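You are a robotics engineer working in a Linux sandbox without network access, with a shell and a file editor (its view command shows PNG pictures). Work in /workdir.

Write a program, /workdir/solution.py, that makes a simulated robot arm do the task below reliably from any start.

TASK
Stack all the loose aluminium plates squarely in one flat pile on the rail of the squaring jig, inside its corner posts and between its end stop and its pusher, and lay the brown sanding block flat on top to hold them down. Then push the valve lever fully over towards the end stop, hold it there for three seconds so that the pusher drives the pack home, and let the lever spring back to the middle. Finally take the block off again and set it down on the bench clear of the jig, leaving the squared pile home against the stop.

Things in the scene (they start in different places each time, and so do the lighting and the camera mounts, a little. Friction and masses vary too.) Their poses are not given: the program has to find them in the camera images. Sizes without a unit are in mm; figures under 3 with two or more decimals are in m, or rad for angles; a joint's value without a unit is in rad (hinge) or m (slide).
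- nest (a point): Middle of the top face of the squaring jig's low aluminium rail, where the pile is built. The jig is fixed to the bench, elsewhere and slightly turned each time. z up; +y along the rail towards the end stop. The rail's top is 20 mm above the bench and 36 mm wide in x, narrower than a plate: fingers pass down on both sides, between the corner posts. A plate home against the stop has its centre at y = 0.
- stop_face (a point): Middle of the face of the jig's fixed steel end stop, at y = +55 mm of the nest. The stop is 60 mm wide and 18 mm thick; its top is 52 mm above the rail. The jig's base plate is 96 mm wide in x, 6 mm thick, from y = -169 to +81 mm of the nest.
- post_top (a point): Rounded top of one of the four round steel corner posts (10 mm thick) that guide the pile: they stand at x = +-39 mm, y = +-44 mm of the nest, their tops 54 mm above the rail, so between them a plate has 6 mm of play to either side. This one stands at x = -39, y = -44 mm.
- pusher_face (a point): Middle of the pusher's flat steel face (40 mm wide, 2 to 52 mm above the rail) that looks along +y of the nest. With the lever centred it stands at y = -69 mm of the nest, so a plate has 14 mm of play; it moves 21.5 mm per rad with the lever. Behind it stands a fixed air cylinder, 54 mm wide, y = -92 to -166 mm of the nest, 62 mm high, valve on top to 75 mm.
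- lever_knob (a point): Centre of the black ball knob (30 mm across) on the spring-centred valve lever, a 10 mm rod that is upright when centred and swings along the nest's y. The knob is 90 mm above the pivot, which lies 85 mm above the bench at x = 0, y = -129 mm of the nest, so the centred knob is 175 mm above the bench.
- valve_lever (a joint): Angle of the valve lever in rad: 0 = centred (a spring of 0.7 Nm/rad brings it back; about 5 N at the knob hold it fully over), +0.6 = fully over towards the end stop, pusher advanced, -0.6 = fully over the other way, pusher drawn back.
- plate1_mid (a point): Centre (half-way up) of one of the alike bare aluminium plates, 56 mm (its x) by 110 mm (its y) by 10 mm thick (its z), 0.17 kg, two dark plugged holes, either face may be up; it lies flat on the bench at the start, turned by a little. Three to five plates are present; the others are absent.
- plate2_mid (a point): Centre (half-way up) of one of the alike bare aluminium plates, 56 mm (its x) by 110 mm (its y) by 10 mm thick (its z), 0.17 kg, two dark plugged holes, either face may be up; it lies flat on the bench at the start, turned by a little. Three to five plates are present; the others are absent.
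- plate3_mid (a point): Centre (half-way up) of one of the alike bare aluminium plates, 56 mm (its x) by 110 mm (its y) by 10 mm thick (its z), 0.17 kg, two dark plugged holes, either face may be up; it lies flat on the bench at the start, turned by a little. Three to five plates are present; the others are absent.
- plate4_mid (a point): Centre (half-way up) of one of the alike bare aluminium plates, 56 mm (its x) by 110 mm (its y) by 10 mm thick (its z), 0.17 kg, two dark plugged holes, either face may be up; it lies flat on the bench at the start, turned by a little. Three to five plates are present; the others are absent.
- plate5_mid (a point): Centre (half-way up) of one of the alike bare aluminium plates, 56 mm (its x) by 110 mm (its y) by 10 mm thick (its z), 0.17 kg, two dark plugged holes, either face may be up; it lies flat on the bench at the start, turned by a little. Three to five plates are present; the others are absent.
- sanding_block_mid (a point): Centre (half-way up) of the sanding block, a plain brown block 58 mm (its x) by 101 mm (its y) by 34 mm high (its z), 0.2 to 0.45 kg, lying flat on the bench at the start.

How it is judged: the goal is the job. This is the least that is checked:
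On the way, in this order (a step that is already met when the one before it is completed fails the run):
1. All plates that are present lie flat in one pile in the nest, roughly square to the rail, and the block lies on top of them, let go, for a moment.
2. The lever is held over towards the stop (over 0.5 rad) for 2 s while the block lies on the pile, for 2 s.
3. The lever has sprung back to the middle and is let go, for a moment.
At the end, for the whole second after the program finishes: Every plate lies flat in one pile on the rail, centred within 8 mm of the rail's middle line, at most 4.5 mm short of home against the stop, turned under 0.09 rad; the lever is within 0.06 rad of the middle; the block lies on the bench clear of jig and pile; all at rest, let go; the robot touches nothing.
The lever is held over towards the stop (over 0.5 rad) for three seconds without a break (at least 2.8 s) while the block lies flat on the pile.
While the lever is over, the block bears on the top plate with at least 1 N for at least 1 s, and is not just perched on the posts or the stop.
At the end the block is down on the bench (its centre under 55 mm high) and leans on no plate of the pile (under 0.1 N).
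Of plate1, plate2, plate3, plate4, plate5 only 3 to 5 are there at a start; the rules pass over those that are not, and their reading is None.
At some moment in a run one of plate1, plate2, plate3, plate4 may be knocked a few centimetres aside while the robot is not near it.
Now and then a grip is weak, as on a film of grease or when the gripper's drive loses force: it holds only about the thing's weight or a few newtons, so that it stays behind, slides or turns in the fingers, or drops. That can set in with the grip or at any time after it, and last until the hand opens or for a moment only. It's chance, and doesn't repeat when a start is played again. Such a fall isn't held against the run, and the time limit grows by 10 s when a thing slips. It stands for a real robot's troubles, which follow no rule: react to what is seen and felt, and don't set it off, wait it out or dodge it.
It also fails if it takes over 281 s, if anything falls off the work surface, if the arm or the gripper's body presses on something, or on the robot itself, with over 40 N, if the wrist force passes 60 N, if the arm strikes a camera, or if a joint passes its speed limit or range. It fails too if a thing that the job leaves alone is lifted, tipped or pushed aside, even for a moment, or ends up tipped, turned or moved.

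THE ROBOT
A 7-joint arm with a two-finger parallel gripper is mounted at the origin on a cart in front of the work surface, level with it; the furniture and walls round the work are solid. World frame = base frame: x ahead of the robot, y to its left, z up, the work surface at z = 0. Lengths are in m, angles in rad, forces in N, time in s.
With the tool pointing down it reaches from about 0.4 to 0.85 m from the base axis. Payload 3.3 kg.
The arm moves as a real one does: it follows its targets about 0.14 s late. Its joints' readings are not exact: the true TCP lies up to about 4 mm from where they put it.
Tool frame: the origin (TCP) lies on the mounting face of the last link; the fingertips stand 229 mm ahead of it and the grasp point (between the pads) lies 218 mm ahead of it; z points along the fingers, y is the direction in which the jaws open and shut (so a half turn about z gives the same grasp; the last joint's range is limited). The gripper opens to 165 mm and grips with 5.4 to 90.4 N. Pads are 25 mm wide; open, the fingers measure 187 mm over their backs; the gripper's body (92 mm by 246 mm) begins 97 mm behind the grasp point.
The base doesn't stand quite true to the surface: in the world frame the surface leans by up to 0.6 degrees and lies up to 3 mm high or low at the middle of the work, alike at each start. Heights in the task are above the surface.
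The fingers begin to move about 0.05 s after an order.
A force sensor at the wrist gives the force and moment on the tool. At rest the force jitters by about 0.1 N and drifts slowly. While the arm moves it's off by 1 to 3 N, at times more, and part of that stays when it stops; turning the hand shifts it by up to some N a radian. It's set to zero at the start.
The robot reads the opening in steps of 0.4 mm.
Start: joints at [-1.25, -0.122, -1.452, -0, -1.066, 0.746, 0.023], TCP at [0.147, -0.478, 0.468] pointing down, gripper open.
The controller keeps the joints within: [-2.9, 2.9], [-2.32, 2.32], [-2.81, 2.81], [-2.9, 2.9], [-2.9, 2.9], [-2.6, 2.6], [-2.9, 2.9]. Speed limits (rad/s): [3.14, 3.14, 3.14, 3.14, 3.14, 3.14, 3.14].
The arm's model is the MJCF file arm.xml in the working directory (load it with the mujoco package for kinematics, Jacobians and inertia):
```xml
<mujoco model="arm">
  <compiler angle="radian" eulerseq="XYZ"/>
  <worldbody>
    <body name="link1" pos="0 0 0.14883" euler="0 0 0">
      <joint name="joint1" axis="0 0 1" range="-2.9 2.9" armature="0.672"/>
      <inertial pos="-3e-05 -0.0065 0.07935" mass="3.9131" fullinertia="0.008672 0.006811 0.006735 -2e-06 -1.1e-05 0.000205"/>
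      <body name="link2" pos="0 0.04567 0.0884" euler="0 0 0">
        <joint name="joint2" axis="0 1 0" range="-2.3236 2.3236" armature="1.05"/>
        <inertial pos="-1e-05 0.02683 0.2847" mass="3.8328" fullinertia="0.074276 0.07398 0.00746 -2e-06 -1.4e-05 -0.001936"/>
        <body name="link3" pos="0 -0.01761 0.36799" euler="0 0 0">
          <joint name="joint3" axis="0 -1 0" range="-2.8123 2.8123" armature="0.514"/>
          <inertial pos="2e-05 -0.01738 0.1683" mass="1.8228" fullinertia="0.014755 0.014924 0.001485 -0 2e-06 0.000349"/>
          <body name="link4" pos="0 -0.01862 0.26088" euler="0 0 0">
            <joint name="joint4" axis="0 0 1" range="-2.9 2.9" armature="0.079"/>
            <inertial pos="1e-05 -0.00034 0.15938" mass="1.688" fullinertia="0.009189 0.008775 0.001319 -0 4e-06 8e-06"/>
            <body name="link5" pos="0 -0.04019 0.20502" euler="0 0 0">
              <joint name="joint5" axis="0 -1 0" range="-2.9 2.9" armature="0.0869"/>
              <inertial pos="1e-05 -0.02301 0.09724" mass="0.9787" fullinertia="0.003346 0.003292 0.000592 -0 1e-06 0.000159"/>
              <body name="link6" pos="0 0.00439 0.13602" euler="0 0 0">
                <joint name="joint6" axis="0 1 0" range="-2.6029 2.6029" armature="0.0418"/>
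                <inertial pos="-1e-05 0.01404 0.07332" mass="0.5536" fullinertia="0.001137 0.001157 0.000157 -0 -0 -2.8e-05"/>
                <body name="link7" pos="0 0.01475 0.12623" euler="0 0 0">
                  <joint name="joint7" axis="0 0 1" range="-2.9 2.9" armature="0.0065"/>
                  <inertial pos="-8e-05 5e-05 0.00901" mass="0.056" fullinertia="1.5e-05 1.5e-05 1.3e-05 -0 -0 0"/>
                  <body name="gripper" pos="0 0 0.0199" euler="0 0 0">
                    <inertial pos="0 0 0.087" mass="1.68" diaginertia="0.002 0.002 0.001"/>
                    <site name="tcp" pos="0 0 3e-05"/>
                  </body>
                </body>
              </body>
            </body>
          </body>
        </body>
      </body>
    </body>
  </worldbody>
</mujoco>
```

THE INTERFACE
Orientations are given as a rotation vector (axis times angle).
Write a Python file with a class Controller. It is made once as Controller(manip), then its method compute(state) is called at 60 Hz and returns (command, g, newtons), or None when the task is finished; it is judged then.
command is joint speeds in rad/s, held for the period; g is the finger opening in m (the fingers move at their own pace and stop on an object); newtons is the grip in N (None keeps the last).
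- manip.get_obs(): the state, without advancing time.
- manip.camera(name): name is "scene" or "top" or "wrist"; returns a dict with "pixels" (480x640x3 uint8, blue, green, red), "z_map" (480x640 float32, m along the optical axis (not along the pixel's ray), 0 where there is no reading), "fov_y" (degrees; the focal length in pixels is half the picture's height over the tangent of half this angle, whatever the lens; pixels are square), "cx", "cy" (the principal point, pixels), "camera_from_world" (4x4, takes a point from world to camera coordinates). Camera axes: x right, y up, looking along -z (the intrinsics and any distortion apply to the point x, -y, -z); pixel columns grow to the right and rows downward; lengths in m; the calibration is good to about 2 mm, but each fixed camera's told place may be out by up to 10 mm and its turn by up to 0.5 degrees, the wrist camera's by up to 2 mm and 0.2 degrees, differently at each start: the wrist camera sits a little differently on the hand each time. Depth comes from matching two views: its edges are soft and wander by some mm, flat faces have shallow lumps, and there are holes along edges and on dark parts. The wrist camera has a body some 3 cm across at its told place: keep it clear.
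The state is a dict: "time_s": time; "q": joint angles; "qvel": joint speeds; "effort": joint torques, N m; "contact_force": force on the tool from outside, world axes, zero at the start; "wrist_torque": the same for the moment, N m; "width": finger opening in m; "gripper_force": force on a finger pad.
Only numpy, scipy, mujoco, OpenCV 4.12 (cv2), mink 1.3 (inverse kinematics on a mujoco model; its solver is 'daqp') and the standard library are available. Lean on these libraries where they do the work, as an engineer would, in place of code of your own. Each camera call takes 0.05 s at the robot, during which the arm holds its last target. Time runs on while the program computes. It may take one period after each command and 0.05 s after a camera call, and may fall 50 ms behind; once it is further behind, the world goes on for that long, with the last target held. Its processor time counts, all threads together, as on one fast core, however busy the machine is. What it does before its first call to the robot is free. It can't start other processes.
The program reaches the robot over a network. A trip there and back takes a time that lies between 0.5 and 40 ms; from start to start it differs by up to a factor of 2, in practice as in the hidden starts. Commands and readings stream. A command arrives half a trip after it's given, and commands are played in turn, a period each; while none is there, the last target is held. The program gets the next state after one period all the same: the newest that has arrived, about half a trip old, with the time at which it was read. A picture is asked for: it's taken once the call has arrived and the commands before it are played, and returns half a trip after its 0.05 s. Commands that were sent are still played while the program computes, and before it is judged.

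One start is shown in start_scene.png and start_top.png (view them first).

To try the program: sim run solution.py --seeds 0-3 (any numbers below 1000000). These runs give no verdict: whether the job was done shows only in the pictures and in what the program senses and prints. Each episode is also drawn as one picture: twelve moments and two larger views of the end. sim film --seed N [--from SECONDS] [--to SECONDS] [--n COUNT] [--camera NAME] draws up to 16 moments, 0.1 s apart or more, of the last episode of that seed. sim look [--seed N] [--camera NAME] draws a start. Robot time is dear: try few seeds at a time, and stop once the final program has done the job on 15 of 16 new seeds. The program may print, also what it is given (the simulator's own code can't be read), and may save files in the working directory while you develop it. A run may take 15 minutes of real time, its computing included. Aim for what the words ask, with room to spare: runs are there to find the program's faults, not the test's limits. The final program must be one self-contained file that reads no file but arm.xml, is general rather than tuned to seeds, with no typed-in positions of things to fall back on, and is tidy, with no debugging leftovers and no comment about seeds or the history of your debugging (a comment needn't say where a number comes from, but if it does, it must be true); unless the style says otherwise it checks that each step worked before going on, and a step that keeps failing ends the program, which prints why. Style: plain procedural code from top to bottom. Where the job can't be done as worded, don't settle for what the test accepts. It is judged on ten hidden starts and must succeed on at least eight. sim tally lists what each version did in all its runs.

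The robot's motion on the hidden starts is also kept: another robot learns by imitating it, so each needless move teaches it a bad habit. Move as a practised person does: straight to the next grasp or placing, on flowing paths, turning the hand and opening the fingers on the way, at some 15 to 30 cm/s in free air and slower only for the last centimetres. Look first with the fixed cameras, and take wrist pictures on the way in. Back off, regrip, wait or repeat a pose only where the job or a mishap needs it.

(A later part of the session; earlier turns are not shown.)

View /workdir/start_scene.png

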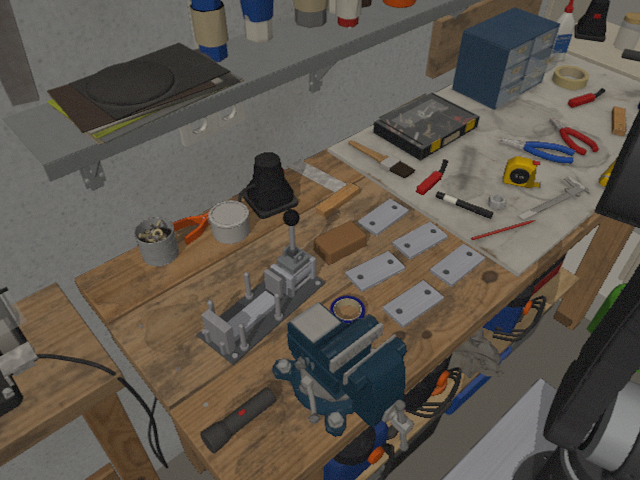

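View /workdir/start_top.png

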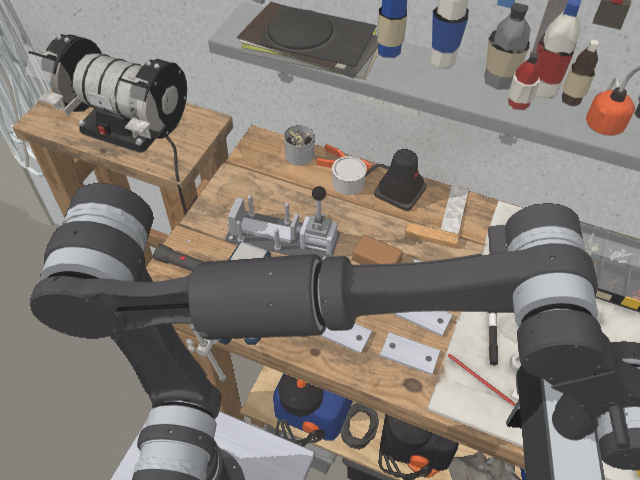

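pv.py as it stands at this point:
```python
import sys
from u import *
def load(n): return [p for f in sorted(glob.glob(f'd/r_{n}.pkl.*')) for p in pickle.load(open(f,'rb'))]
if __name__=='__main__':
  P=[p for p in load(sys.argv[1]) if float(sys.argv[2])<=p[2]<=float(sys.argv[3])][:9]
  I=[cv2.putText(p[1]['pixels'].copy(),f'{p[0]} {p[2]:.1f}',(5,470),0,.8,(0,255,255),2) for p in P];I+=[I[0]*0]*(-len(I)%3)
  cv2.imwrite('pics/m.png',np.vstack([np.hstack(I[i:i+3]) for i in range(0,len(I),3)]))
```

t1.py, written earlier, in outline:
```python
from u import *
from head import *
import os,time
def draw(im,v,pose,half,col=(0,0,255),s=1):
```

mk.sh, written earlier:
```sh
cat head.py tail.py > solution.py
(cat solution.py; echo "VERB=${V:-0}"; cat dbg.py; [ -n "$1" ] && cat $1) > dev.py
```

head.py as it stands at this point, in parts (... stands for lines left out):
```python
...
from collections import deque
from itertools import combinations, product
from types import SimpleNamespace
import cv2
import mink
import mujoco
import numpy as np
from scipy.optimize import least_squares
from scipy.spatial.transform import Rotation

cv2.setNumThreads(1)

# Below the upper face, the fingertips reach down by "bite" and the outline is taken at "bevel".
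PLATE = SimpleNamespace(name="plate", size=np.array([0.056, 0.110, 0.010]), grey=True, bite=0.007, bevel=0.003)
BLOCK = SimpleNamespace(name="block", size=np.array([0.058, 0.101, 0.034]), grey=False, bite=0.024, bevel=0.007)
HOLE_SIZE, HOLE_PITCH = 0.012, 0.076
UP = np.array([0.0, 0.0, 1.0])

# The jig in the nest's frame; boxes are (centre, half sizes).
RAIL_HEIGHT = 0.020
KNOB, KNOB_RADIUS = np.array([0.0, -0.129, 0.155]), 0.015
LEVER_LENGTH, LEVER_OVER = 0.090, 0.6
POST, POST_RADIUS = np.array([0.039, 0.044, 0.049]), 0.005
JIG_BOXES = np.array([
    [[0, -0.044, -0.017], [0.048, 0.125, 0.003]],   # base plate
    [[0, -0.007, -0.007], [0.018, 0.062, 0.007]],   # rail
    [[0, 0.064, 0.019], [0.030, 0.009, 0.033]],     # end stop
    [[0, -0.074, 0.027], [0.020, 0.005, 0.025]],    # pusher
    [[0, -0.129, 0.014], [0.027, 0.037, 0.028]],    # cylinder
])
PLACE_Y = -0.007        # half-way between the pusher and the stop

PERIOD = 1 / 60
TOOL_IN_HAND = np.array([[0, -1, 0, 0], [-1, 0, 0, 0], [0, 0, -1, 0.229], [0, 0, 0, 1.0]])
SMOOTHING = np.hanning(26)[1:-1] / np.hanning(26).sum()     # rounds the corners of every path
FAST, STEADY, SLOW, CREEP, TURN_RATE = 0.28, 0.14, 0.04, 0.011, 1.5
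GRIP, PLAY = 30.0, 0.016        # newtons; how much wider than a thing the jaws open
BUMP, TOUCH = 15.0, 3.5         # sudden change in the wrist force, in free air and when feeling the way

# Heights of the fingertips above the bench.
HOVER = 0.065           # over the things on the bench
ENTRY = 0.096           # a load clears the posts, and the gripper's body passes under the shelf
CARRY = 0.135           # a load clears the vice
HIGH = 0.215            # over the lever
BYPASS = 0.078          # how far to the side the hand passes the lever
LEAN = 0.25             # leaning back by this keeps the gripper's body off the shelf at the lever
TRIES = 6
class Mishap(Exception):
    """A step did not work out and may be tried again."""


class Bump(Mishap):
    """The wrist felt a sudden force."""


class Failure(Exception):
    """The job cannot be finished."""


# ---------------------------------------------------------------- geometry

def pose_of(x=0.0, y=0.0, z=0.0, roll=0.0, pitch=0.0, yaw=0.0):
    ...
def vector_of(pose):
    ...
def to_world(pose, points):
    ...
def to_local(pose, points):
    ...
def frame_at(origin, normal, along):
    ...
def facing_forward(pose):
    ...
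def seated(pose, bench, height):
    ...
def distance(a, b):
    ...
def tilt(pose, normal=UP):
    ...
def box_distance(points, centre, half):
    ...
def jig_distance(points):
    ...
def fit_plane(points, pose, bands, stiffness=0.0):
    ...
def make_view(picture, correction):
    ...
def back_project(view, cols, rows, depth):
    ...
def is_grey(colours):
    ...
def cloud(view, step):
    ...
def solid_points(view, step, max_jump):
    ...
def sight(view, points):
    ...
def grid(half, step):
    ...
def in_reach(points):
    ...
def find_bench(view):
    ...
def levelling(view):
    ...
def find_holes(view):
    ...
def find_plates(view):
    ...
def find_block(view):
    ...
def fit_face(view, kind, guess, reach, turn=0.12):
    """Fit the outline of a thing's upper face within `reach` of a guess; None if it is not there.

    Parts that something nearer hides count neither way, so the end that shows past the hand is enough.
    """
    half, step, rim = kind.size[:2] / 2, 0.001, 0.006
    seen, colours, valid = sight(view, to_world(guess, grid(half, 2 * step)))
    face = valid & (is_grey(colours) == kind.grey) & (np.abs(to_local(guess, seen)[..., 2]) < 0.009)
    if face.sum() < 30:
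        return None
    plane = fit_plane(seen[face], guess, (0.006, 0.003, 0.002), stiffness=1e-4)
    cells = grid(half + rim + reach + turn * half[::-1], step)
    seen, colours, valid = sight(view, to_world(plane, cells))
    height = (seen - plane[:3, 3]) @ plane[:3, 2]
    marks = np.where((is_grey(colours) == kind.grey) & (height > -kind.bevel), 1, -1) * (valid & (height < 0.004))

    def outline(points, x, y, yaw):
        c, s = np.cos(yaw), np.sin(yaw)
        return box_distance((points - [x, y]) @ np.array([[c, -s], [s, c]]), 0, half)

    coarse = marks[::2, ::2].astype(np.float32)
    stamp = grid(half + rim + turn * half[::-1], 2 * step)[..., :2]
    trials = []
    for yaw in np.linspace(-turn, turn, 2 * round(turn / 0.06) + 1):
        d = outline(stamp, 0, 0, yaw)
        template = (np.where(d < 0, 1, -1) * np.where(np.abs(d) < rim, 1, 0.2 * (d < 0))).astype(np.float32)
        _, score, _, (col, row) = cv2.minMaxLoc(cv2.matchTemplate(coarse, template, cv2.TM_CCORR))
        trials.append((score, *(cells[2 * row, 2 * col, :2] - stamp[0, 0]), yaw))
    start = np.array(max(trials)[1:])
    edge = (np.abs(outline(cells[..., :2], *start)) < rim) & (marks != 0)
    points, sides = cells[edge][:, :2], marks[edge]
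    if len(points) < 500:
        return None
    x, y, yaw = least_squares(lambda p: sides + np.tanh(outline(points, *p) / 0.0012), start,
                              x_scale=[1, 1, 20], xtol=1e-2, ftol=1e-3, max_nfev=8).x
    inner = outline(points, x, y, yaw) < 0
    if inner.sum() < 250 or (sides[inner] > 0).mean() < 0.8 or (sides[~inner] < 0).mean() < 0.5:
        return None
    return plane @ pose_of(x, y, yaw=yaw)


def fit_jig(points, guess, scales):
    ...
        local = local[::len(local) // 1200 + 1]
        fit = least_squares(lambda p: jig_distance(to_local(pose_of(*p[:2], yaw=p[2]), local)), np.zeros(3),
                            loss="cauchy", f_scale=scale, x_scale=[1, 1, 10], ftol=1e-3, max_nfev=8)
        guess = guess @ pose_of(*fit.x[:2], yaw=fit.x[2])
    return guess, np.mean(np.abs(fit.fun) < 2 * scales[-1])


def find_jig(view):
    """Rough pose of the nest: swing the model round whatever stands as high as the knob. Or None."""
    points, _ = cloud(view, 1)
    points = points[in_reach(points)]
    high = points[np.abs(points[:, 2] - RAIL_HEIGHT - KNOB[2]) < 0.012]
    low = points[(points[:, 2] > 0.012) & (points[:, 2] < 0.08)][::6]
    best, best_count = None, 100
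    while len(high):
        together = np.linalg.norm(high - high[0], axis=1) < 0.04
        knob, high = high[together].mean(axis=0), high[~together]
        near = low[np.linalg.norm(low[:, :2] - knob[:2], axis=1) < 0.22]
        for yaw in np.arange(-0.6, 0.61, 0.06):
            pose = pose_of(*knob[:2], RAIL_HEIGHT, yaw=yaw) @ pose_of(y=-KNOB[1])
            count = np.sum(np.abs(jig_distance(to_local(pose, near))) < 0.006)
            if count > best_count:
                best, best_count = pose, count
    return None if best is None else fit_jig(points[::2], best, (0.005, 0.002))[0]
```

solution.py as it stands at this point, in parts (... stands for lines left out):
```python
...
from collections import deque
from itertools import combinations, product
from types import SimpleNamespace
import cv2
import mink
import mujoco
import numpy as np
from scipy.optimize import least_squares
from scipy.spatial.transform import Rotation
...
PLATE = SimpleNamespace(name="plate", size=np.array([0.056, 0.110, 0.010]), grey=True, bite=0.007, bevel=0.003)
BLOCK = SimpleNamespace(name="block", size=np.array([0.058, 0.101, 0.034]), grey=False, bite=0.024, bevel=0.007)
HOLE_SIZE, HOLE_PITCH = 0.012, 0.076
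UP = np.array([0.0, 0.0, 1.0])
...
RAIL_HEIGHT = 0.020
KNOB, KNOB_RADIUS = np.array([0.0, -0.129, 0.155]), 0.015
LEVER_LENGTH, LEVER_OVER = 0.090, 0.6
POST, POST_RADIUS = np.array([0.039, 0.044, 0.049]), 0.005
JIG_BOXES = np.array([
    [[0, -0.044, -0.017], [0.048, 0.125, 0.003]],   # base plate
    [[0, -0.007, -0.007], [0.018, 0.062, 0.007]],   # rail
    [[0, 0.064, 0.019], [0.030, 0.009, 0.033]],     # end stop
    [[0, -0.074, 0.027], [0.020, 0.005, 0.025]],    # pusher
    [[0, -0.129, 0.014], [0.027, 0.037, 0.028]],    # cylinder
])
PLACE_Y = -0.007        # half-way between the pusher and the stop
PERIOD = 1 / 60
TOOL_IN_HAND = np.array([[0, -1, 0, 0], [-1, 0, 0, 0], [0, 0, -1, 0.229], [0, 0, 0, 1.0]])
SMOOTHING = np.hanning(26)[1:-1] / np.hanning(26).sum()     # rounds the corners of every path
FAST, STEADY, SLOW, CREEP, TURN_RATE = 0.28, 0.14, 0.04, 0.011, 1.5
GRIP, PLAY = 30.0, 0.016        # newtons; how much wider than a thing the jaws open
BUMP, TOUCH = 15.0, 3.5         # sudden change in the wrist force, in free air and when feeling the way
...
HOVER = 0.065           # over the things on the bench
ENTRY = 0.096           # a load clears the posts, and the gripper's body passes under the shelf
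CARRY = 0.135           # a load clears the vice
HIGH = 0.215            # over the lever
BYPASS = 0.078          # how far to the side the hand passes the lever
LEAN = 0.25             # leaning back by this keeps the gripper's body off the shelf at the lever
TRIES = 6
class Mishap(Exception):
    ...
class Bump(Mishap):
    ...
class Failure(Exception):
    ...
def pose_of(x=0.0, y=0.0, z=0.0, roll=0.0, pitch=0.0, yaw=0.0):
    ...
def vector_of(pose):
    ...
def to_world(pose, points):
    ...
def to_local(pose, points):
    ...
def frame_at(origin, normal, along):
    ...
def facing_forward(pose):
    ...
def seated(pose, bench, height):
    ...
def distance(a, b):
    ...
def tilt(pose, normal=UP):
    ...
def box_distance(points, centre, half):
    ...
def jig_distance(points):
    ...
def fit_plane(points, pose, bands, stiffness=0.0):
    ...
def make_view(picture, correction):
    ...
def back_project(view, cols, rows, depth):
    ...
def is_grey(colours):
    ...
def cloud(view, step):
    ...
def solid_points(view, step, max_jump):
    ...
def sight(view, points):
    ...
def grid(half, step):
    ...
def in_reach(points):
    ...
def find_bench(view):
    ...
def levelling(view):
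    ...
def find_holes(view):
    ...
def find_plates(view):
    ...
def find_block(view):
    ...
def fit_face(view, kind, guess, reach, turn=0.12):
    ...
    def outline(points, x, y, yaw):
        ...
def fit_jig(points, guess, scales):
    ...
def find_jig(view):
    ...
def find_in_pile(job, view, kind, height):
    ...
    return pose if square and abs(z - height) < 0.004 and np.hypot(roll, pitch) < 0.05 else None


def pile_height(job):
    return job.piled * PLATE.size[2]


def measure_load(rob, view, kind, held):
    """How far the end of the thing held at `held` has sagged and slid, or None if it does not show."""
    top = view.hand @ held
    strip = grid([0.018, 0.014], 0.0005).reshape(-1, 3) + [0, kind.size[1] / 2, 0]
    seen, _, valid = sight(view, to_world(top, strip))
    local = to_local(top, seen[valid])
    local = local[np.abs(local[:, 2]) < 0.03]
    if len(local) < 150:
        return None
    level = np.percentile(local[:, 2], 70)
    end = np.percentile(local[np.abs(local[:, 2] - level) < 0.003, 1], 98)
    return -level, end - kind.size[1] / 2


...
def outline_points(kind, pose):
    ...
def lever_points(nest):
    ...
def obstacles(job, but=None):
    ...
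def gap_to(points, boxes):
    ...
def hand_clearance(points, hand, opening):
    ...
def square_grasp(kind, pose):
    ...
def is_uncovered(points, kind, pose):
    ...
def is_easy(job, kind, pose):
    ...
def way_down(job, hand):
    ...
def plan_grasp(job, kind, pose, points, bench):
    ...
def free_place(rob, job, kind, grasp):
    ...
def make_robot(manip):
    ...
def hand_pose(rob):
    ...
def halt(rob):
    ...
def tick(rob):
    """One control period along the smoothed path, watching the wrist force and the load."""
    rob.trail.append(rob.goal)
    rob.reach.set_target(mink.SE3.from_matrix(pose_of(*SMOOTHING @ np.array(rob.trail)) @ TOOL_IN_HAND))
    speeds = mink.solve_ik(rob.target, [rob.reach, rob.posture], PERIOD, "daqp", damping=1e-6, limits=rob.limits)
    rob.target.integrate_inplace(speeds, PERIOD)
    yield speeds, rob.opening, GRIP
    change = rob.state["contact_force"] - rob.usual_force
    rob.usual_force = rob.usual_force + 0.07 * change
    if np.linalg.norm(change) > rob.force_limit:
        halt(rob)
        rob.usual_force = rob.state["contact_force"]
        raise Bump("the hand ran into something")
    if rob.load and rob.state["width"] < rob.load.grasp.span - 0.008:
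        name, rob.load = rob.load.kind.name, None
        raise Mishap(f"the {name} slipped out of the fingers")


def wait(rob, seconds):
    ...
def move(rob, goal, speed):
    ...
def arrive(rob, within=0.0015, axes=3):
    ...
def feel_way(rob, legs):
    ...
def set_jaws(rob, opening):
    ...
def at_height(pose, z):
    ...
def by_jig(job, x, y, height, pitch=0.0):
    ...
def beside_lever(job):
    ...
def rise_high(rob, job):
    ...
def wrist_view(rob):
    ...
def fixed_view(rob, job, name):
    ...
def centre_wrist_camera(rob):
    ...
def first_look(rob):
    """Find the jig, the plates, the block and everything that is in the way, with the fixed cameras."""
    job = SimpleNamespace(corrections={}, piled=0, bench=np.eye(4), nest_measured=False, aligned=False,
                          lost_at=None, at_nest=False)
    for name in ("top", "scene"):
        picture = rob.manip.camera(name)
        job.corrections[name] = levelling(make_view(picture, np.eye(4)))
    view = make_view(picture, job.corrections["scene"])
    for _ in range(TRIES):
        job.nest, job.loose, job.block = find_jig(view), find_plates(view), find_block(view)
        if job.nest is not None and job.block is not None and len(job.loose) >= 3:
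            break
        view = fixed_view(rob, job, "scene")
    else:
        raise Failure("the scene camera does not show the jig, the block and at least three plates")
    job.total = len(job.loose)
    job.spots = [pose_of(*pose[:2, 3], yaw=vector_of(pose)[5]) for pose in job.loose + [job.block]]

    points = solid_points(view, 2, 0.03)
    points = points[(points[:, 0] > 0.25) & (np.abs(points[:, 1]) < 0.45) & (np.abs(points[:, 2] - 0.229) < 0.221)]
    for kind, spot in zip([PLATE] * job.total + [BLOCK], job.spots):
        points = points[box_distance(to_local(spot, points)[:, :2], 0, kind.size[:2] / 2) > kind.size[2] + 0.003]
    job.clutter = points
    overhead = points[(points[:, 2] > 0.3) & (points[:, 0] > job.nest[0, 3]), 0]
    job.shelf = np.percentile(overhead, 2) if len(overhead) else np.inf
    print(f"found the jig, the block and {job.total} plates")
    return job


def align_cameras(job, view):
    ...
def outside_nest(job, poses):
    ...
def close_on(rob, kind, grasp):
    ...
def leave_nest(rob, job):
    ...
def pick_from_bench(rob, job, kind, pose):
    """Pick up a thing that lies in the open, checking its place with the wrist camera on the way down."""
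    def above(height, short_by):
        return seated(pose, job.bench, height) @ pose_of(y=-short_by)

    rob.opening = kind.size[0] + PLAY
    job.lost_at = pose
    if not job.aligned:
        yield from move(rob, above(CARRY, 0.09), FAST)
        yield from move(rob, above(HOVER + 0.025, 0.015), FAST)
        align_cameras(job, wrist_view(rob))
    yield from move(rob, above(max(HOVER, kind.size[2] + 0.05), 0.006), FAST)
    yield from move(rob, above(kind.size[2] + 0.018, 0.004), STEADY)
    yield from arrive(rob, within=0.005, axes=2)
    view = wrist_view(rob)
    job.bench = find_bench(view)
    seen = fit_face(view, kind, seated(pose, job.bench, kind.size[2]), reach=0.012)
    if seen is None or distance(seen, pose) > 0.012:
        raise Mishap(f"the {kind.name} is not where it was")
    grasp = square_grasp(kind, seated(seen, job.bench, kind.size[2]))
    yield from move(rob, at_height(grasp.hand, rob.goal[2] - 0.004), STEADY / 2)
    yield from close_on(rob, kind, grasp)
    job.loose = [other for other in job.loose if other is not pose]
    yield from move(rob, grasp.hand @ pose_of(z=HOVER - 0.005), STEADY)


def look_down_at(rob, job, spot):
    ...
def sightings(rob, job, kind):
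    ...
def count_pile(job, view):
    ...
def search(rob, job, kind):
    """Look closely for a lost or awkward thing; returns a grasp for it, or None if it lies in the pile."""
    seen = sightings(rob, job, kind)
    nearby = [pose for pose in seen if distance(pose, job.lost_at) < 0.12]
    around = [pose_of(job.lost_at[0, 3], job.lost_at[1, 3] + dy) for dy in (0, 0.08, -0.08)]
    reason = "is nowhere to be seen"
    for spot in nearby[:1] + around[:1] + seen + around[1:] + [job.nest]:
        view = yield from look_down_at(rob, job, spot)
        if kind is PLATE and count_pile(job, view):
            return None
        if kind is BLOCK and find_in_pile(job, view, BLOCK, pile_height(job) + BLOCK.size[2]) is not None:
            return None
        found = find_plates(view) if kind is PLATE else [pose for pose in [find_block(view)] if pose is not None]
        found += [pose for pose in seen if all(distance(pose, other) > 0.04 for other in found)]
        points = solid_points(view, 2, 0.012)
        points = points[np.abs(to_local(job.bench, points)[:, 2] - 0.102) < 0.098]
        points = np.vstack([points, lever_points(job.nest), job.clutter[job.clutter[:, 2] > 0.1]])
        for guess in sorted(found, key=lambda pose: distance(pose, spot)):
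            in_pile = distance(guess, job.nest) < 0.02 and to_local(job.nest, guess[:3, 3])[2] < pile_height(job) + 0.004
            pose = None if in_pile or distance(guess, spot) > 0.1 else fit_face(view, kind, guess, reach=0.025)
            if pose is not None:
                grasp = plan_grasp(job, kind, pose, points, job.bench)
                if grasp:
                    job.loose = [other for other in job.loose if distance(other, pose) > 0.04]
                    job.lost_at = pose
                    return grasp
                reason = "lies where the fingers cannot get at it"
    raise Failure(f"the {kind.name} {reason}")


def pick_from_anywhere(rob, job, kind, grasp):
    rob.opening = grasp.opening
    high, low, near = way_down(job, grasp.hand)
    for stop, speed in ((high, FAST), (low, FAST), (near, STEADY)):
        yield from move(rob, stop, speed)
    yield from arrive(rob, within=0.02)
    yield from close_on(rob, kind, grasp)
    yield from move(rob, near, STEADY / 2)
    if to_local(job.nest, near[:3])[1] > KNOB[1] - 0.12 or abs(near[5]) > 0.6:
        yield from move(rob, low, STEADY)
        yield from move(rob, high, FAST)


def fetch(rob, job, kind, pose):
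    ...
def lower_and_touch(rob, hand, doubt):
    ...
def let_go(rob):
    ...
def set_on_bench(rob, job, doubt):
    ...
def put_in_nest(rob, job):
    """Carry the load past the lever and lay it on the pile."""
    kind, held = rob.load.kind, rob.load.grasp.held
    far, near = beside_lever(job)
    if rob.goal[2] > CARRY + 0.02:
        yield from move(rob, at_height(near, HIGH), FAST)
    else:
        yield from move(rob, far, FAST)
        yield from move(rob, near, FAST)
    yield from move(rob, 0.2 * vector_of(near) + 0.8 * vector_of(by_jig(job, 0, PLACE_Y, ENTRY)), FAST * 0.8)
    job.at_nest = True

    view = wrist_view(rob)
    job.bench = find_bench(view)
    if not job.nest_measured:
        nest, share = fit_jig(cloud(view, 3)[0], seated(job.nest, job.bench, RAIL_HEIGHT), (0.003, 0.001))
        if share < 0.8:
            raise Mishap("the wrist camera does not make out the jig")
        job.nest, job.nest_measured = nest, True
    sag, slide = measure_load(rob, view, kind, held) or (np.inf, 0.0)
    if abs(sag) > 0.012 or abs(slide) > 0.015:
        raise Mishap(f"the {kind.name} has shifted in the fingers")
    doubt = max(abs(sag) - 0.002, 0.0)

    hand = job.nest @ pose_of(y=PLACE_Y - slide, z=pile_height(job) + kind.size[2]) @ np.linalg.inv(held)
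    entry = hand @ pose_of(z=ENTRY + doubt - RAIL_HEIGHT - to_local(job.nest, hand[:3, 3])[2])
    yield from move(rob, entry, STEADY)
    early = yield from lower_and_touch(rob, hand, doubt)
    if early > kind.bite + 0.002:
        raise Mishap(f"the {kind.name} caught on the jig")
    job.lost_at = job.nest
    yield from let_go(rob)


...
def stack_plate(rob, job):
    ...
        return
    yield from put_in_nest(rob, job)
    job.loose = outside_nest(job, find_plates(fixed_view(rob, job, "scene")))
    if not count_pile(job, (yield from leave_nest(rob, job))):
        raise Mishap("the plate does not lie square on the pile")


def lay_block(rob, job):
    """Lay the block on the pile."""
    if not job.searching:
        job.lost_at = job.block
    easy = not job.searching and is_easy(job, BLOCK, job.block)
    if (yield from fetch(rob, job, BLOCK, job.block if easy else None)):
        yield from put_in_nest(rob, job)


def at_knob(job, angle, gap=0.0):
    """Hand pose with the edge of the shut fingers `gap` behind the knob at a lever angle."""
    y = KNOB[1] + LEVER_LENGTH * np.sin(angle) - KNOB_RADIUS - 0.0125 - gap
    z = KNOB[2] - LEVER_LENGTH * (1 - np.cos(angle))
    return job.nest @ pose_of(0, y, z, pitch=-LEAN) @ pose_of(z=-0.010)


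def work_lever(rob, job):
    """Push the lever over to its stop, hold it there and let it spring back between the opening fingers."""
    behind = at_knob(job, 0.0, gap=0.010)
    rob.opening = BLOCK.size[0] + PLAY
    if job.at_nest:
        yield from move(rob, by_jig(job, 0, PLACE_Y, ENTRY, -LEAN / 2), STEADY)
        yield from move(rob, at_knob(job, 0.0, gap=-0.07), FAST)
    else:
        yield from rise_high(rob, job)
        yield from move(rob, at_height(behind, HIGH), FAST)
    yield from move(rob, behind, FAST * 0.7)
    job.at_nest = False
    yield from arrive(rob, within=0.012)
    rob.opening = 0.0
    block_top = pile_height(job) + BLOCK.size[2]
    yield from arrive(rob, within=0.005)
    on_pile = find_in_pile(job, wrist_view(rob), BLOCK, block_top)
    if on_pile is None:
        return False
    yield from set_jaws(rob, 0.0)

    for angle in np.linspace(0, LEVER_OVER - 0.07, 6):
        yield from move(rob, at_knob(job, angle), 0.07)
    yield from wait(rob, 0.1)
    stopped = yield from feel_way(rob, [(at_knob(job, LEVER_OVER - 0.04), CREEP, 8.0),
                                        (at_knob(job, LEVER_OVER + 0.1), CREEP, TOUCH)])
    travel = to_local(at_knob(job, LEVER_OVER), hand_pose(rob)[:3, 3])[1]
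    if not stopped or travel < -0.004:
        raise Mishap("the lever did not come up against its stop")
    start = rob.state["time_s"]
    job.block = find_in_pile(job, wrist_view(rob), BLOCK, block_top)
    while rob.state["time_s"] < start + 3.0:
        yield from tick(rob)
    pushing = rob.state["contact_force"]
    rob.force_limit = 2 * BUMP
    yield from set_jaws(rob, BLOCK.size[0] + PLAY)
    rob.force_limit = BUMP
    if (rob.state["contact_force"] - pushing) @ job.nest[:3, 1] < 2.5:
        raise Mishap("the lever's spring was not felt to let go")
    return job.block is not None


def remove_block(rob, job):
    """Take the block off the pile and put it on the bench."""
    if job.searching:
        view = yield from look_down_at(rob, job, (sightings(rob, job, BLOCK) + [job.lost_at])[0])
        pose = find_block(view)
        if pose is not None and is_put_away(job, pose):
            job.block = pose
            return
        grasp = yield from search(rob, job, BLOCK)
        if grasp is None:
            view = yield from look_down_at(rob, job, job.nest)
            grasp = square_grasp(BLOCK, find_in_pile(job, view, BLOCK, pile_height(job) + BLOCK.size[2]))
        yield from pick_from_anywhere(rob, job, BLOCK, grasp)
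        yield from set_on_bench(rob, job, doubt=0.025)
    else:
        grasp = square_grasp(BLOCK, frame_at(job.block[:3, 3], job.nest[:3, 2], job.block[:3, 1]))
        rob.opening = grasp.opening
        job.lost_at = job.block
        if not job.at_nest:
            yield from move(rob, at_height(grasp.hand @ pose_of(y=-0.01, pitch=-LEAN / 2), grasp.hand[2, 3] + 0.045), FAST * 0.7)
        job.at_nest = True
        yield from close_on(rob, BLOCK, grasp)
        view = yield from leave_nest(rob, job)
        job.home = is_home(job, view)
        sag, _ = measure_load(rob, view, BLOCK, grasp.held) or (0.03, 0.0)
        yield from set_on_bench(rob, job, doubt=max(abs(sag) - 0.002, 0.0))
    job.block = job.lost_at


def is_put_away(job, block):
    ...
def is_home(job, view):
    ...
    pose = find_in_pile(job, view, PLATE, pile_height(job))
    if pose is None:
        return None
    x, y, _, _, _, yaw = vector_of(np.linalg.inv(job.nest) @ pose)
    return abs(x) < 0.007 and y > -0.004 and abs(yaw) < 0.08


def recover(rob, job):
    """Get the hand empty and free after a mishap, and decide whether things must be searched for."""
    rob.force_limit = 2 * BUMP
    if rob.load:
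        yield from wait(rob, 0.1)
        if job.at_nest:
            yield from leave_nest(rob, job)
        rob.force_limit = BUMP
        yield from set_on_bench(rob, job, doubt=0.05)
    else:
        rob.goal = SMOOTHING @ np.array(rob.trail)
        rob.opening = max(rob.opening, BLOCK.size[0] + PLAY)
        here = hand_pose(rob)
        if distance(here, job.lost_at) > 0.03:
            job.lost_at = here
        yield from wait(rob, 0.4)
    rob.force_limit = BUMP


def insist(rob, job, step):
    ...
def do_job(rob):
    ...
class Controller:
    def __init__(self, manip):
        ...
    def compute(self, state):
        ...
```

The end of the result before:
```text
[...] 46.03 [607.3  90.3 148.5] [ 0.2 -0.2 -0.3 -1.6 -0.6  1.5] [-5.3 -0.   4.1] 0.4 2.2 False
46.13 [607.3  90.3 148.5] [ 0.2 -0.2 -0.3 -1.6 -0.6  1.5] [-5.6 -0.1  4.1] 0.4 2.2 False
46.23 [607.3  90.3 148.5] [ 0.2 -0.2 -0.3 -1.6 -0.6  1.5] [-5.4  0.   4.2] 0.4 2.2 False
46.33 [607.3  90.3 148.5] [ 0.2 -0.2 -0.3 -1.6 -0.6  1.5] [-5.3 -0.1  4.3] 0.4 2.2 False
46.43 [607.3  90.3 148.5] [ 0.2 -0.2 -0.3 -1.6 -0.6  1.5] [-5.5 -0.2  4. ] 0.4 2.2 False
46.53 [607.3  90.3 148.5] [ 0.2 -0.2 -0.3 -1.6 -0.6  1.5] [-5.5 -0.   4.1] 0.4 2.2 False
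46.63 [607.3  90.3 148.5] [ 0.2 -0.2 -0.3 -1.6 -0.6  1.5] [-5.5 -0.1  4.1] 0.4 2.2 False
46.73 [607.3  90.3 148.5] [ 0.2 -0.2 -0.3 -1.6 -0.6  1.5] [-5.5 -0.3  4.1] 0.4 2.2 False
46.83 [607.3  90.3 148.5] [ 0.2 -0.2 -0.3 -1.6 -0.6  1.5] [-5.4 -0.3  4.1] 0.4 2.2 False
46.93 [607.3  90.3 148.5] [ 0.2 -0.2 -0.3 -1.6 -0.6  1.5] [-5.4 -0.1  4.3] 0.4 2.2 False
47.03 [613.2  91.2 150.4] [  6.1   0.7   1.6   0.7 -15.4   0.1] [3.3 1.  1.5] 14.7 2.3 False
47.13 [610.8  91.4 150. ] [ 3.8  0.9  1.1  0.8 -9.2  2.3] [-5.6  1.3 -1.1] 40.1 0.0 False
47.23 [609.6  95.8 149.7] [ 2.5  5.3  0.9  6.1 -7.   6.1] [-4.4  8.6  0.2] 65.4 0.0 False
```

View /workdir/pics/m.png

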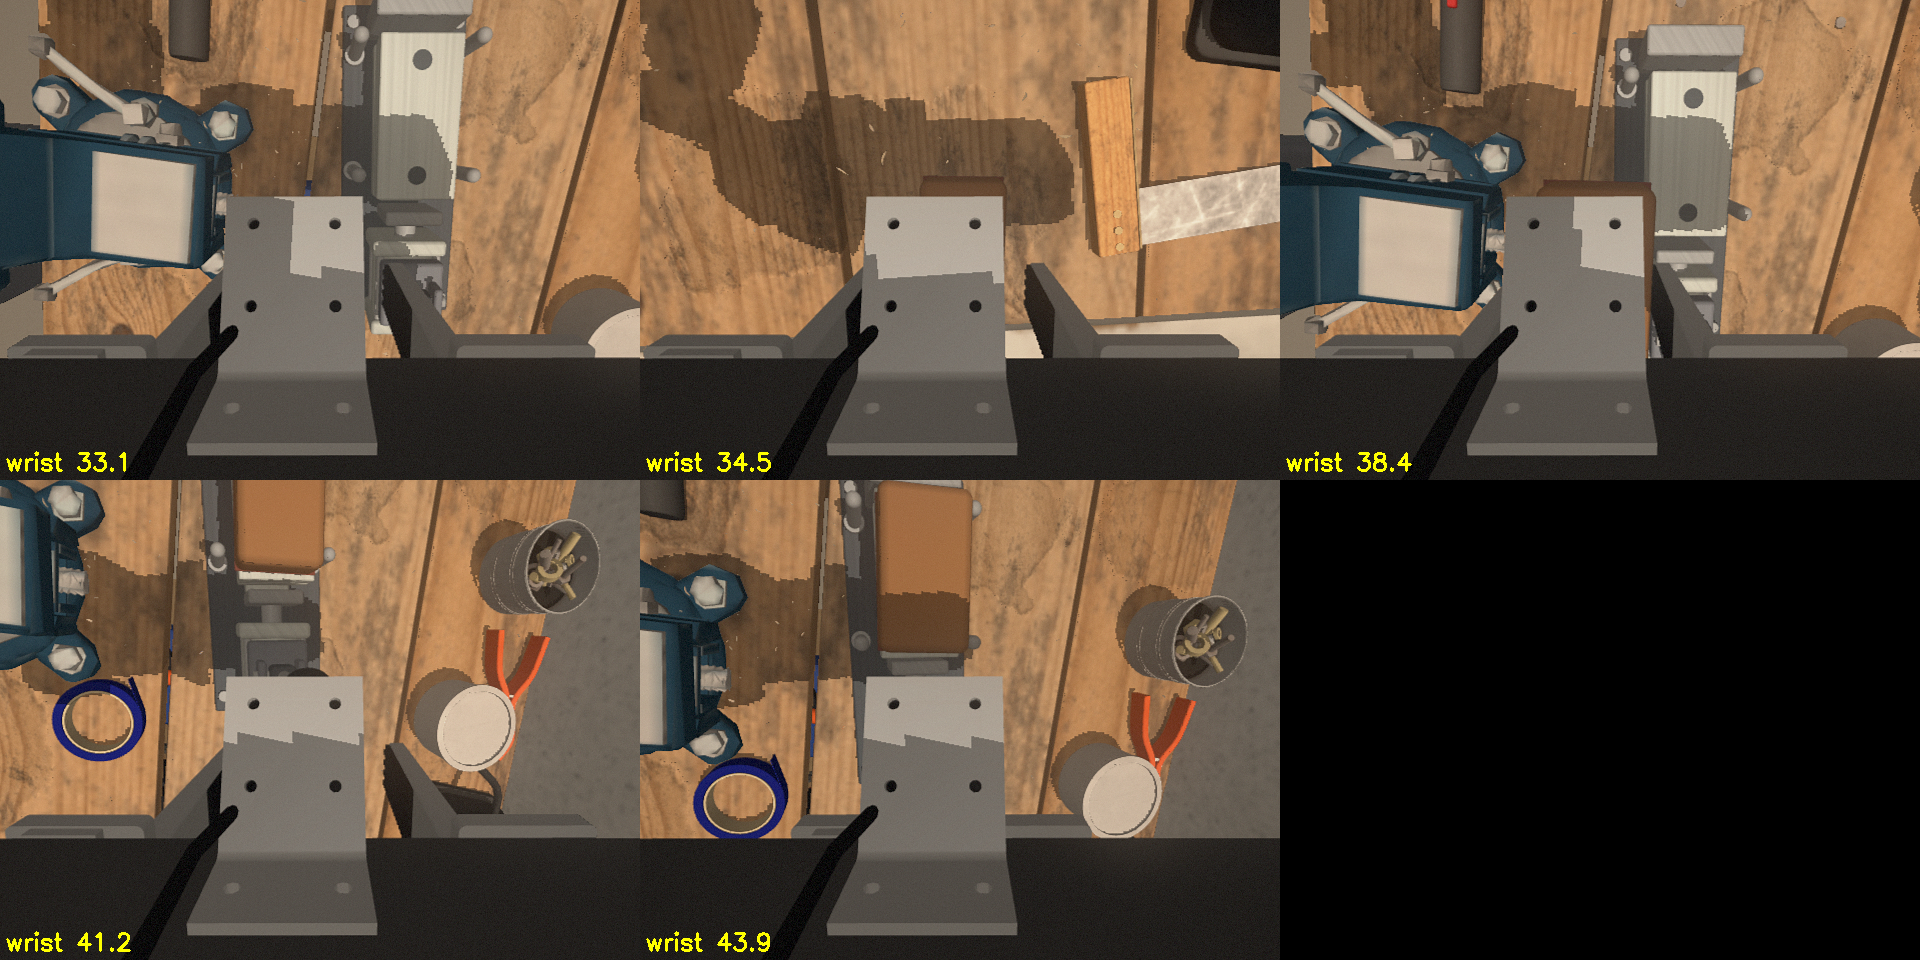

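```bash
cd /workdir; cat > t2.py <<'E'
from pv import *
from t1 import draw
import solution as S
from solution import *
import sys
nest=pose_of(*np.array([585.4, 192.5, 18.2, -2.4, 17.1, 135.2])/1e3)
P=load(179085)
def tr(f,e,a):
    if f.f_code.co_name=='fit_face':
        def l(f,e,a):
            if e=='return':
                global L;L=dict(f.f_locals)
            return l
        return l
I=[]
for p in P[-2:]:
  v=make_view(p[1],np.eye(4));sys.settrace(tr);r=fit_face(v,BLOCK,nest@pose_of(y=-.007,z=.074),.012);sys.settrace(None)
  print(r is not None and vector_of(np.linalg.inv(nest)@r),L['start'],(L['sides'][L['inner']]>0).mean(),(L['sides'][~L['inner']]<0).mean())
  I.append(np.hstack([(L['marks']*100+128),np.clip(L['height']*1e4+200,0,255)]).astype(np.uint8))
cv2.imwrite('pics/m.png',cv2.resize(np.hstack(I),None,fx=4,fy=4,interpolation=0))
E
python t2.py
```

View /workdir/pics/m.png

```text
[-0.0003 -0.0065  0.0732  0.0083 -0.0027 -0.0284] [ 0.001  0.    -0.06 ] 0.8504784688995215 0.9912959381044487
False [-0.001  0.008 -0.06 ] 0.7380952380952381 1.0
```

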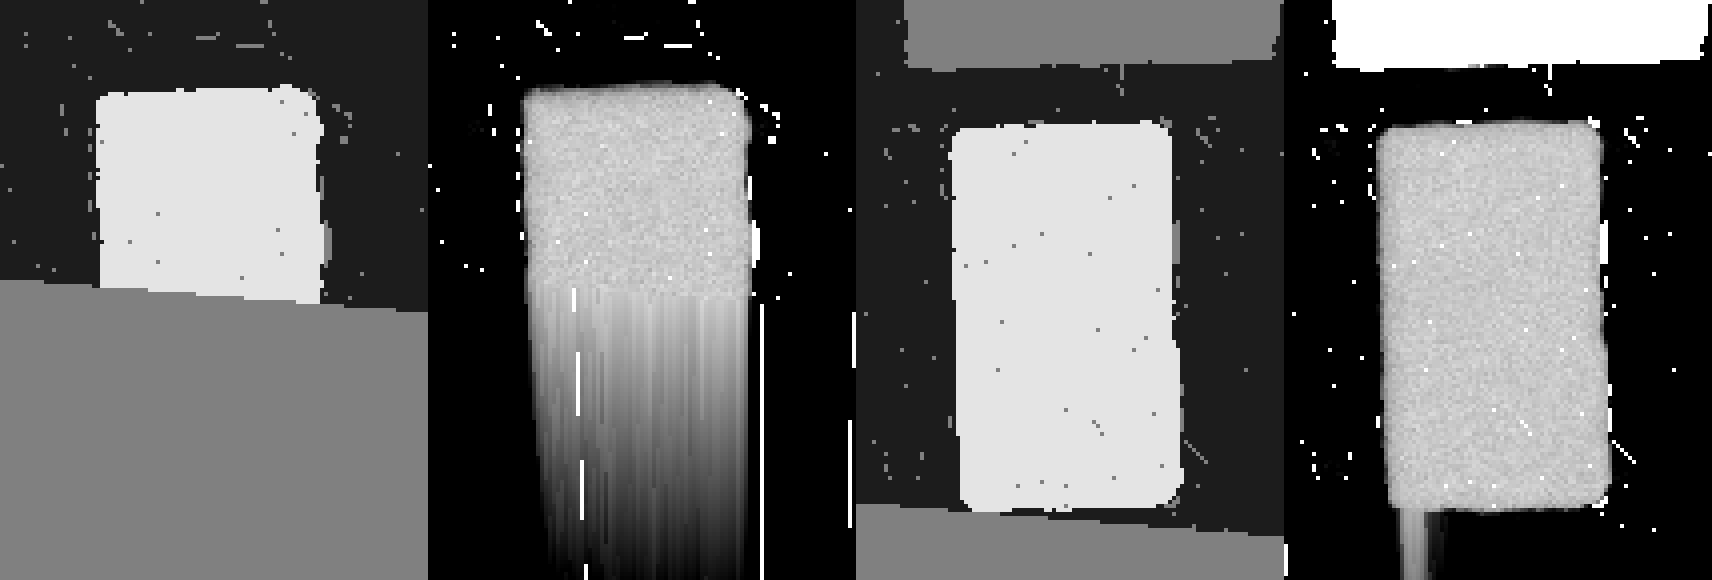

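```bash
cd /workdir; cat > ed.py <<'E'
def edit(f,*pairs):
    s=open(f).read()
    for a,b in zip(pairs[::2],pairs[1::2]):
        if isinstance(a,tuple):
            i=s.index(a[0]);j=s.index(a[1],i);s=s[:i]+b+s[j:]
        else:
            assert s.count(a)==1,(s.count(a),a);s=s.replace(a,b)
    open(f,'w').write(s)
E
python - <<'E'
from ed import edit
edit('head.py',
('# Below the upper','HOLE_SIZE,'),'''# "face" is the flat of the upper face; "bite" is how far the fingertips reach down below it.
PLATE = SimpleNamespace(name="plate", size=np.array([0.056, 0.110, 0.010]), face=np.array([0.056, 0.110]),
                        grey=True, bite=0.007)
BLOCK = SimpleNamespace(name="block", size=np.array([0.058, 0.101, 0.034]), face=np.array([0.054, 0.096]),
                        grey=False, bite=0.025)
''',
'(height > -kind.bevel)','(height > -0.0035)',
'kind.size[:2] / 2, 0.001, 0.006','kind.face / 2, 0.001, 0.006',
'.mean() < 0.8 or','.mean() < 0.72 or',
'PERIOD = 1 / 60\n','PERIOD = 1 / 60\nSTART_JOINTS = np.array([-1.25, -0.122, -1.452, 0.0, -1.066, 0.746, 0.023])     # the servos\' first target\n',
'class Failure','''class Slip(Mishap):
    """The load has left the fingers."""


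class Failure''',
'''def find_jig(view):''','''def find_knob(view, nest):
    """Middle of what the camera sees of the lever's knob, or None."""
    points, _ = cloud(view, 2)
    points = points[box_distance(to_local(nest, points), KNOB, [0.035, 0.05, 0.02]) < 0]
    return np.median(points, axis=0) if len(points) > 5 else None


def find_jig(view):''')
edit('tail.py',
'end - kind.size[1] / 2','end - kind.face[1] / 2',
'''def measure_load''','''def is_pile_bare(job, view):
    """Whether nothing lies on or across the top of the pile."""
    top = job.nest @ pose_of(y=PLACE_Y, z=pile_height(job))
    seen, _, valid = sight(view, to_world(top, grid(PLATE.face / 2 - 0.004, 0.003).reshape(-1, 3)))
    above = box_distance(to_local(top, seen), [0, 0, 0.025], [0.03, 0.054, 0.02]) < 0
    return np.mean(valid & above) < 0.08


def measure_load''',
'raise Mishap(f"the {name} slipped','raise Slip(f"the {name} slipped',
'''                          lost_at=None, at_nest=False)
    for name in ("top", "scene"):
        picture = rob.manip.camera(name)
        job.corrections[name] = levelling(make_view(picture, np.eye(4)))
    view = make_view(picture, job.corrections["scene"])
''','''                          at_nest=False, searching=False, last_seen=None, falls=[])
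    pictures = {name: rob.manip.camera(name) for name in ("top", "scene")}
    for name, picture in pictures.items():
        job.corrections[name] = levelling(make_view(picture, np.eye(4)))
    view = make_view(pictures["scene"], job.corrections["scene"])
''',
'''    job.total = len(job.loose)
''','''    job.total = len(job.loose)
    job.centred_knob = find_knob(make_view(pictures["top"], job.corrections["top"]), job.nest)
''',
'seen + around[1:] + [job.nest]','seen + job.falls[::-1] + around[1:] + [job.nest]',
'''    sag, slide = measure_load''','''    if not is_pile_bare(job, view) and not count_pile(job, view):
        job.falls.append(job.nest)
        raise Mishap("something lies askew in the nest")
    sag, slide = measure_load''',
('def lay_block','def at_knob'),'',
('def work_lever','    rob.opening = BLOCK'),'''def work_lever(rob, job):
    """Push the lever over to its stop, hold it there and let it spring back between the opening fingers."""
    behind = at_knob(job, 0.0, gap=0.010)
''',
('    yield from arrive(rob, within=0.012)','    for angle in'),'''    yield from arrive(rob, within=0.012)
    rob.opening = 0.0
    yield from wait(rob, 0.1)
    job.block = block_on_pile(job, wrist_view(rob))

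''',
'''    yield from wait(rob, 0.1)
    stopped = yield from feel_way(rob, [(at_knob(job, LEVER_OVER - 0.04), CREEP, 8.0),
''','''    stopped = yield from feel_way(rob, [(at_knob(job, LEVER_OVER - 0.04), CREEP, 8.0),
''',
'job.block = find_in_pile(job, wrist_view(rob), BLOCK, block_top)','job.block = block_on_pile(job, wrist_view(rob))',
'''    return job.block is not None
''','''

def square_pile(rob, job):
    """Lay the block on the pile and drive the pack home."""
    if not job.searching:
        job.lost_at = job.block
    easy = not job.searching and is_easy(job, BLOCK, job.block)
    if (yield from fetch(rob, job, BLOCK, job.block if easy else None)):
        yield from put_in_nest(rob, job)
    yield from work_lever(rob, job)


def check_lever_centred(rob, job):
    """Compare the knob's place in the top camera with that at the start, giving it time to stop swinging."""
    for _ in range(TRIES):
        knob = find_knob(fixed_view(rob, job, "top"), job.nest)
        if job.centred_knob is None or knob is not None and abs((knob - job.centred_knob) @ job.nest[:3, 1]) < 0.006:
            return
        yield from wait(rob, 0.3)
    raise Failure("the lever has not sprung back to the middle")
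''',
'def at_knob','''def block_on_pile(job, view):
    pose = find_in_pile(job, view, BLOCK, pile_height(job) + BLOCK.size[2])
    if pose is None:
        raise Mishap("the block does not lie flat on the pile")
    return frame_at(pose[:3, 3], job.nest[:3, 2], pose[:3, 1])


def at_knob''',
'square_grasp(BLOCK, find_in_pile(job, view, BLOCK, pile_height(job) + BLOCK.size[2]))','square_grasp(BLOCK, block_on_pile(job, view))',
('        grasp = square_grasp(BLOCK, frame_at(job.block','        view = yield from leave_nest'),'''        grasp = square_grasp(BLOCK, job.block)
        job.lost_at = job.block
        yield from move(rob, grasp.hand @ pose_of(y=-0.01, z=0.04, pitch=-LEAN / 3), FAST * 0.7)
        job.at_nest = True
        yield from close_on(rob, BLOCK, grasp)
        yield from check_lever_centred(rob, job)
''',
('def recover','class Controller'),'''def recover(rob, job, mishap):
    """Get the hand empty and free after a mishap, and decide whether things must be searched for."""
    job.searching = True
    rob.force_limit = 2 * BUMP
    if rob.load:
        yield from wait(rob, 0.1)
        if job.at_nest:
            yield from leave_nest(rob, job)
        rob.force_limit = BUMP
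        yield from set_on_bench(rob, job, doubt=0.05)
        return
    rob.goal = SMOOTHING @ np.array(rob.trail)
    rob.opening = max(rob.opening, BLOCK.size[0] + PLAY)
    if isinstance(mishap, Slip):
        here = hand_pose(rob)
        if job.picked_easily and distance(here, job.lost_at) < 0.01 and here[2, 3] < 0.04:
            job.searching = False       # it stayed behind, and lies where it lay
            job.loose += [] if job.lost_at is job.block else [job.lost_at]
        else:
            job.lost_at = here
            job.falls.append(here)
    yield from wait(rob, 0.3)
    rob.force_limit = BUMP


def insist(rob, job, step):
    """Run a step, clearing up and trying again after each mishap."""
    job.searching, mishap = False, None
    for _ in range(TRIES):
        try:
            if mishap:
                yield from recover(rob, job, mishap)
            return (yield from step(rob, job))
        except Mishap as trouble:
            mishap = trouble
            print(f"{rob.state['time_s']:.1f} s: {mishap}")
    raise Failure(f"{step.__name__} keeps failing: {mishap}")


def do_job(rob):
    rob.opening = rob.state["width"]
    centre_wrist_camera(rob)
    job = first_look(rob)
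    rob.target.update(START_JOINTS)
    rob.posture.set_target(START_JOINTS)
    rob.goal = vector_of(rob.target.get_transform_frame_to_world("tcp", "site").as_matrix() @ TOOL_IN_HAND)
    rob.trail.extend([rob.goal] * len(SMOOTHING))

    while job.piled < job.total or job.loose:
        yield from insist(rob, job, stack_plate)
    print(f"{job.piled} plates are stacked")
    for _ in range(3):
        job.home = None
        yield from insist(rob, job, square_pile)
        yield from insist(rob, job, remove_block)
        if job.home is None:
            job.home = is_home(job, (yield from look_down_at(rob, job, job.nest)))
        if job.home:
            yield from arrive(rob)
            print("done: the pile is home and the block is on the bench")
            return
    raise Failure("the pile does not stay home against the stop")


''',
'''    job.lost_at = pose
    if not job.aligned''','''    job.lost_at, job.picked_easily = pose, True
    if not job.aligned''',
'''    rob.opening = grasp.opening
    high, low''','''    rob.opening, job.picked_easily = grasp.opening, False
    high, low''',
'''    job.at_nest = True

    view''','''    job.at_nest, job.picked_easily = True, False

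    view''',
'last_seen=None,','lost_at=None, picked_easily=False,')
s=open('tail.py').read().replace('lost_at','last_seen');open('tail.py','w').write(s)
edit('dbg.py',"if VERB:","_wrap('find_knob', lambda a, r: None if r is None else (r*1e3).round(1))\nif VERB:")
E
sh mk.sh; sim run dev.py --seeds 1-2
```

```text
seed 1: ran (52.18 s, 0.26 s of it while the program computed)
  peaks (forces smoothed over 0.04 s; joint_speed as a share of its limit): {'wrist_N': 12.66, 'joint_speed': 0.39}
  printed:
      [0.00] fit_jig ([603.3, 189.0, 20.0, -0.0, 0.0, 157.4], [0.7, -0.4], np.float64(0.9)) (80ms)
      [0.00] find_knob [610.7  66.  180.6] (8ms)
    found the jig, the block and 4 plates
      [6.56] fit_jig ([585.4, 192.3, 18.1, -2.8, 17.1, 133.5], [-2.7, -1.2], np.float64(0.95)) (39ms)
      [6.56] measure_load [0.2 0.4] (0ms)
      [8.16] touch 1.0
      [9.67] find_in_pile ('plate', [-1.5, -6.1, 10.0, 1.1, -2.1, -0.7]) (16ms)
      [13.69] measure_load [ 0.6 -0.6] (0ms)
      [15.17] touch 1.3
      [16.62] find_in_pile ('plate', [-1.4, -6.5, 20.0, -0.3, -0.4, -11.2]) (12ms)
      [20.86] measure_load [ 0.3 -1. ] (0ms)
      [22.27] touch 1.1
      [23.64] find_in_pile ('plate', [-1.3, -6.6, 30.0, 1.9, -1.4, 4.2]) (12ms)
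      [28.37] measure_load [-0.1 -0.5] (0ms)
      [29.75] touch 0.5
      [31.06] find_in_pile ('plate', [-1.4, -6.4, 39.9, 0.9, -2.3, -2.6]) (16ms)
    4 plates are stacked
      [36.00] measure_load [10.6  1.5] (4ms)
      [37.56] touch 1.5
      [39.08] find_in_pile ('block', [-1.4, -11.3, 73.6, 4.1, -3.4, -11.1]) (12ms)
      [41.36] find_in_pile ('block', [-2.0, -4.6, 73.7, 2.7, -4.6, 11.2]) (12ms)
      [46.58] find_knob [611.9  67.  182.2] (8ms)
      [47.61] find_in_pile ('plate', [-1.6, 1.1, 40.0, 1.5, -0.5, 2.6]) (12ms)
      [47.61] measure_load [6.6 2.5] (0ms)
      [49.77] touch -1.4
    done: the pile is home and the block is on the bench
    log /workdir/d/r_179085.pkl
seed 2: ran (53.63 s, 0.2 s of it while the program computed)
  peaks (forces smoothed over 0.04 s; joint_speed as a share of its limit): {'wrist_N': 10.82, 'joint_speed': 0.39}
  printed:
      [0.00] fit_jig ([585.9, 164.7, 20.0, -0.0, 0.0, -98.1], [5.5, -4.2], np.float64(0.87)) (80ms)
      [0.00] find_knob [579.3  28.4 181.7] (8ms)
    found the jig, the block and 4 plates
      [6.29] fit_jig ([577.0, 162.6, 17.0, -0.4, 15.8, -124.5], [-2.3, -0.8], np.float64(0.95)) (40ms)
      [6.29] measure_load [ 0.1 -0.1] (0ms)
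      [7.92] touch 0.9
      [9.45] find_in_pile ('plate', [-0.5, -7.1, 10.1, -0.4, -0.7, -3.1]) (12ms)
    12.1 s: the plate slipped out of the fingers
      [15.79] measure_load [ 0.3 -1.1] (0ms)
      [17.30] touch 1.0
      [18.76] find_in_pile ('plate', [-0.7, -6.6, 20.1, 0.4, -1.8, -8.9]) (12ms)
      [23.48] measure_load [-0.2 -1.6] (0ms)
      [24.97] touch 0.6
      [26.35] find_in_pile ('plate', [-0.7, -6.4, 30.1, 1.4, -0.5, -2.3]) (16ms)
      [31.27] measure_load [ 0.6 -0.8] (0ms)
      [32.57] touch 1.4
      [33.88] find_in_pile ('plate', [-0.8, -6.6, 40.1, 0.7, -0.8, 8.4]) (16ms)
    4 plates are stacked
      [38.08] measure_load [11.   0.4] (4ms)
      [39.35] touch 5.1
      [40.83] find_in_pile ('block', [-1.0, -10.0, 73.8, 2.8, -8.0, -10.4]) (8ms)
      [43.01] find_in_pile ('block', [-1.1, -4.0, 73.8, 2.6, -5.6, 9.6]) (12ms)
      [48.20] find_knob [575.8  27.8 182.1] (8ms)
      [49.23] find_in_pile ('plate', [-1.1, 0.8, 40.1, 0.8, -1.8, 11.3]) (8ms)
      [49.23] measure_load [3.8 2.4] (4ms)
      [51.22] touch -0.9
    done: the pile is home and the block is on the bench
    log /workdir/d/r_183713.pkl
seed 1 drawn, picture: /workdir/pics/film_21_1.png
seed 2 drawn, picture: /workdir/pics/film_21_2.png
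2 run
```

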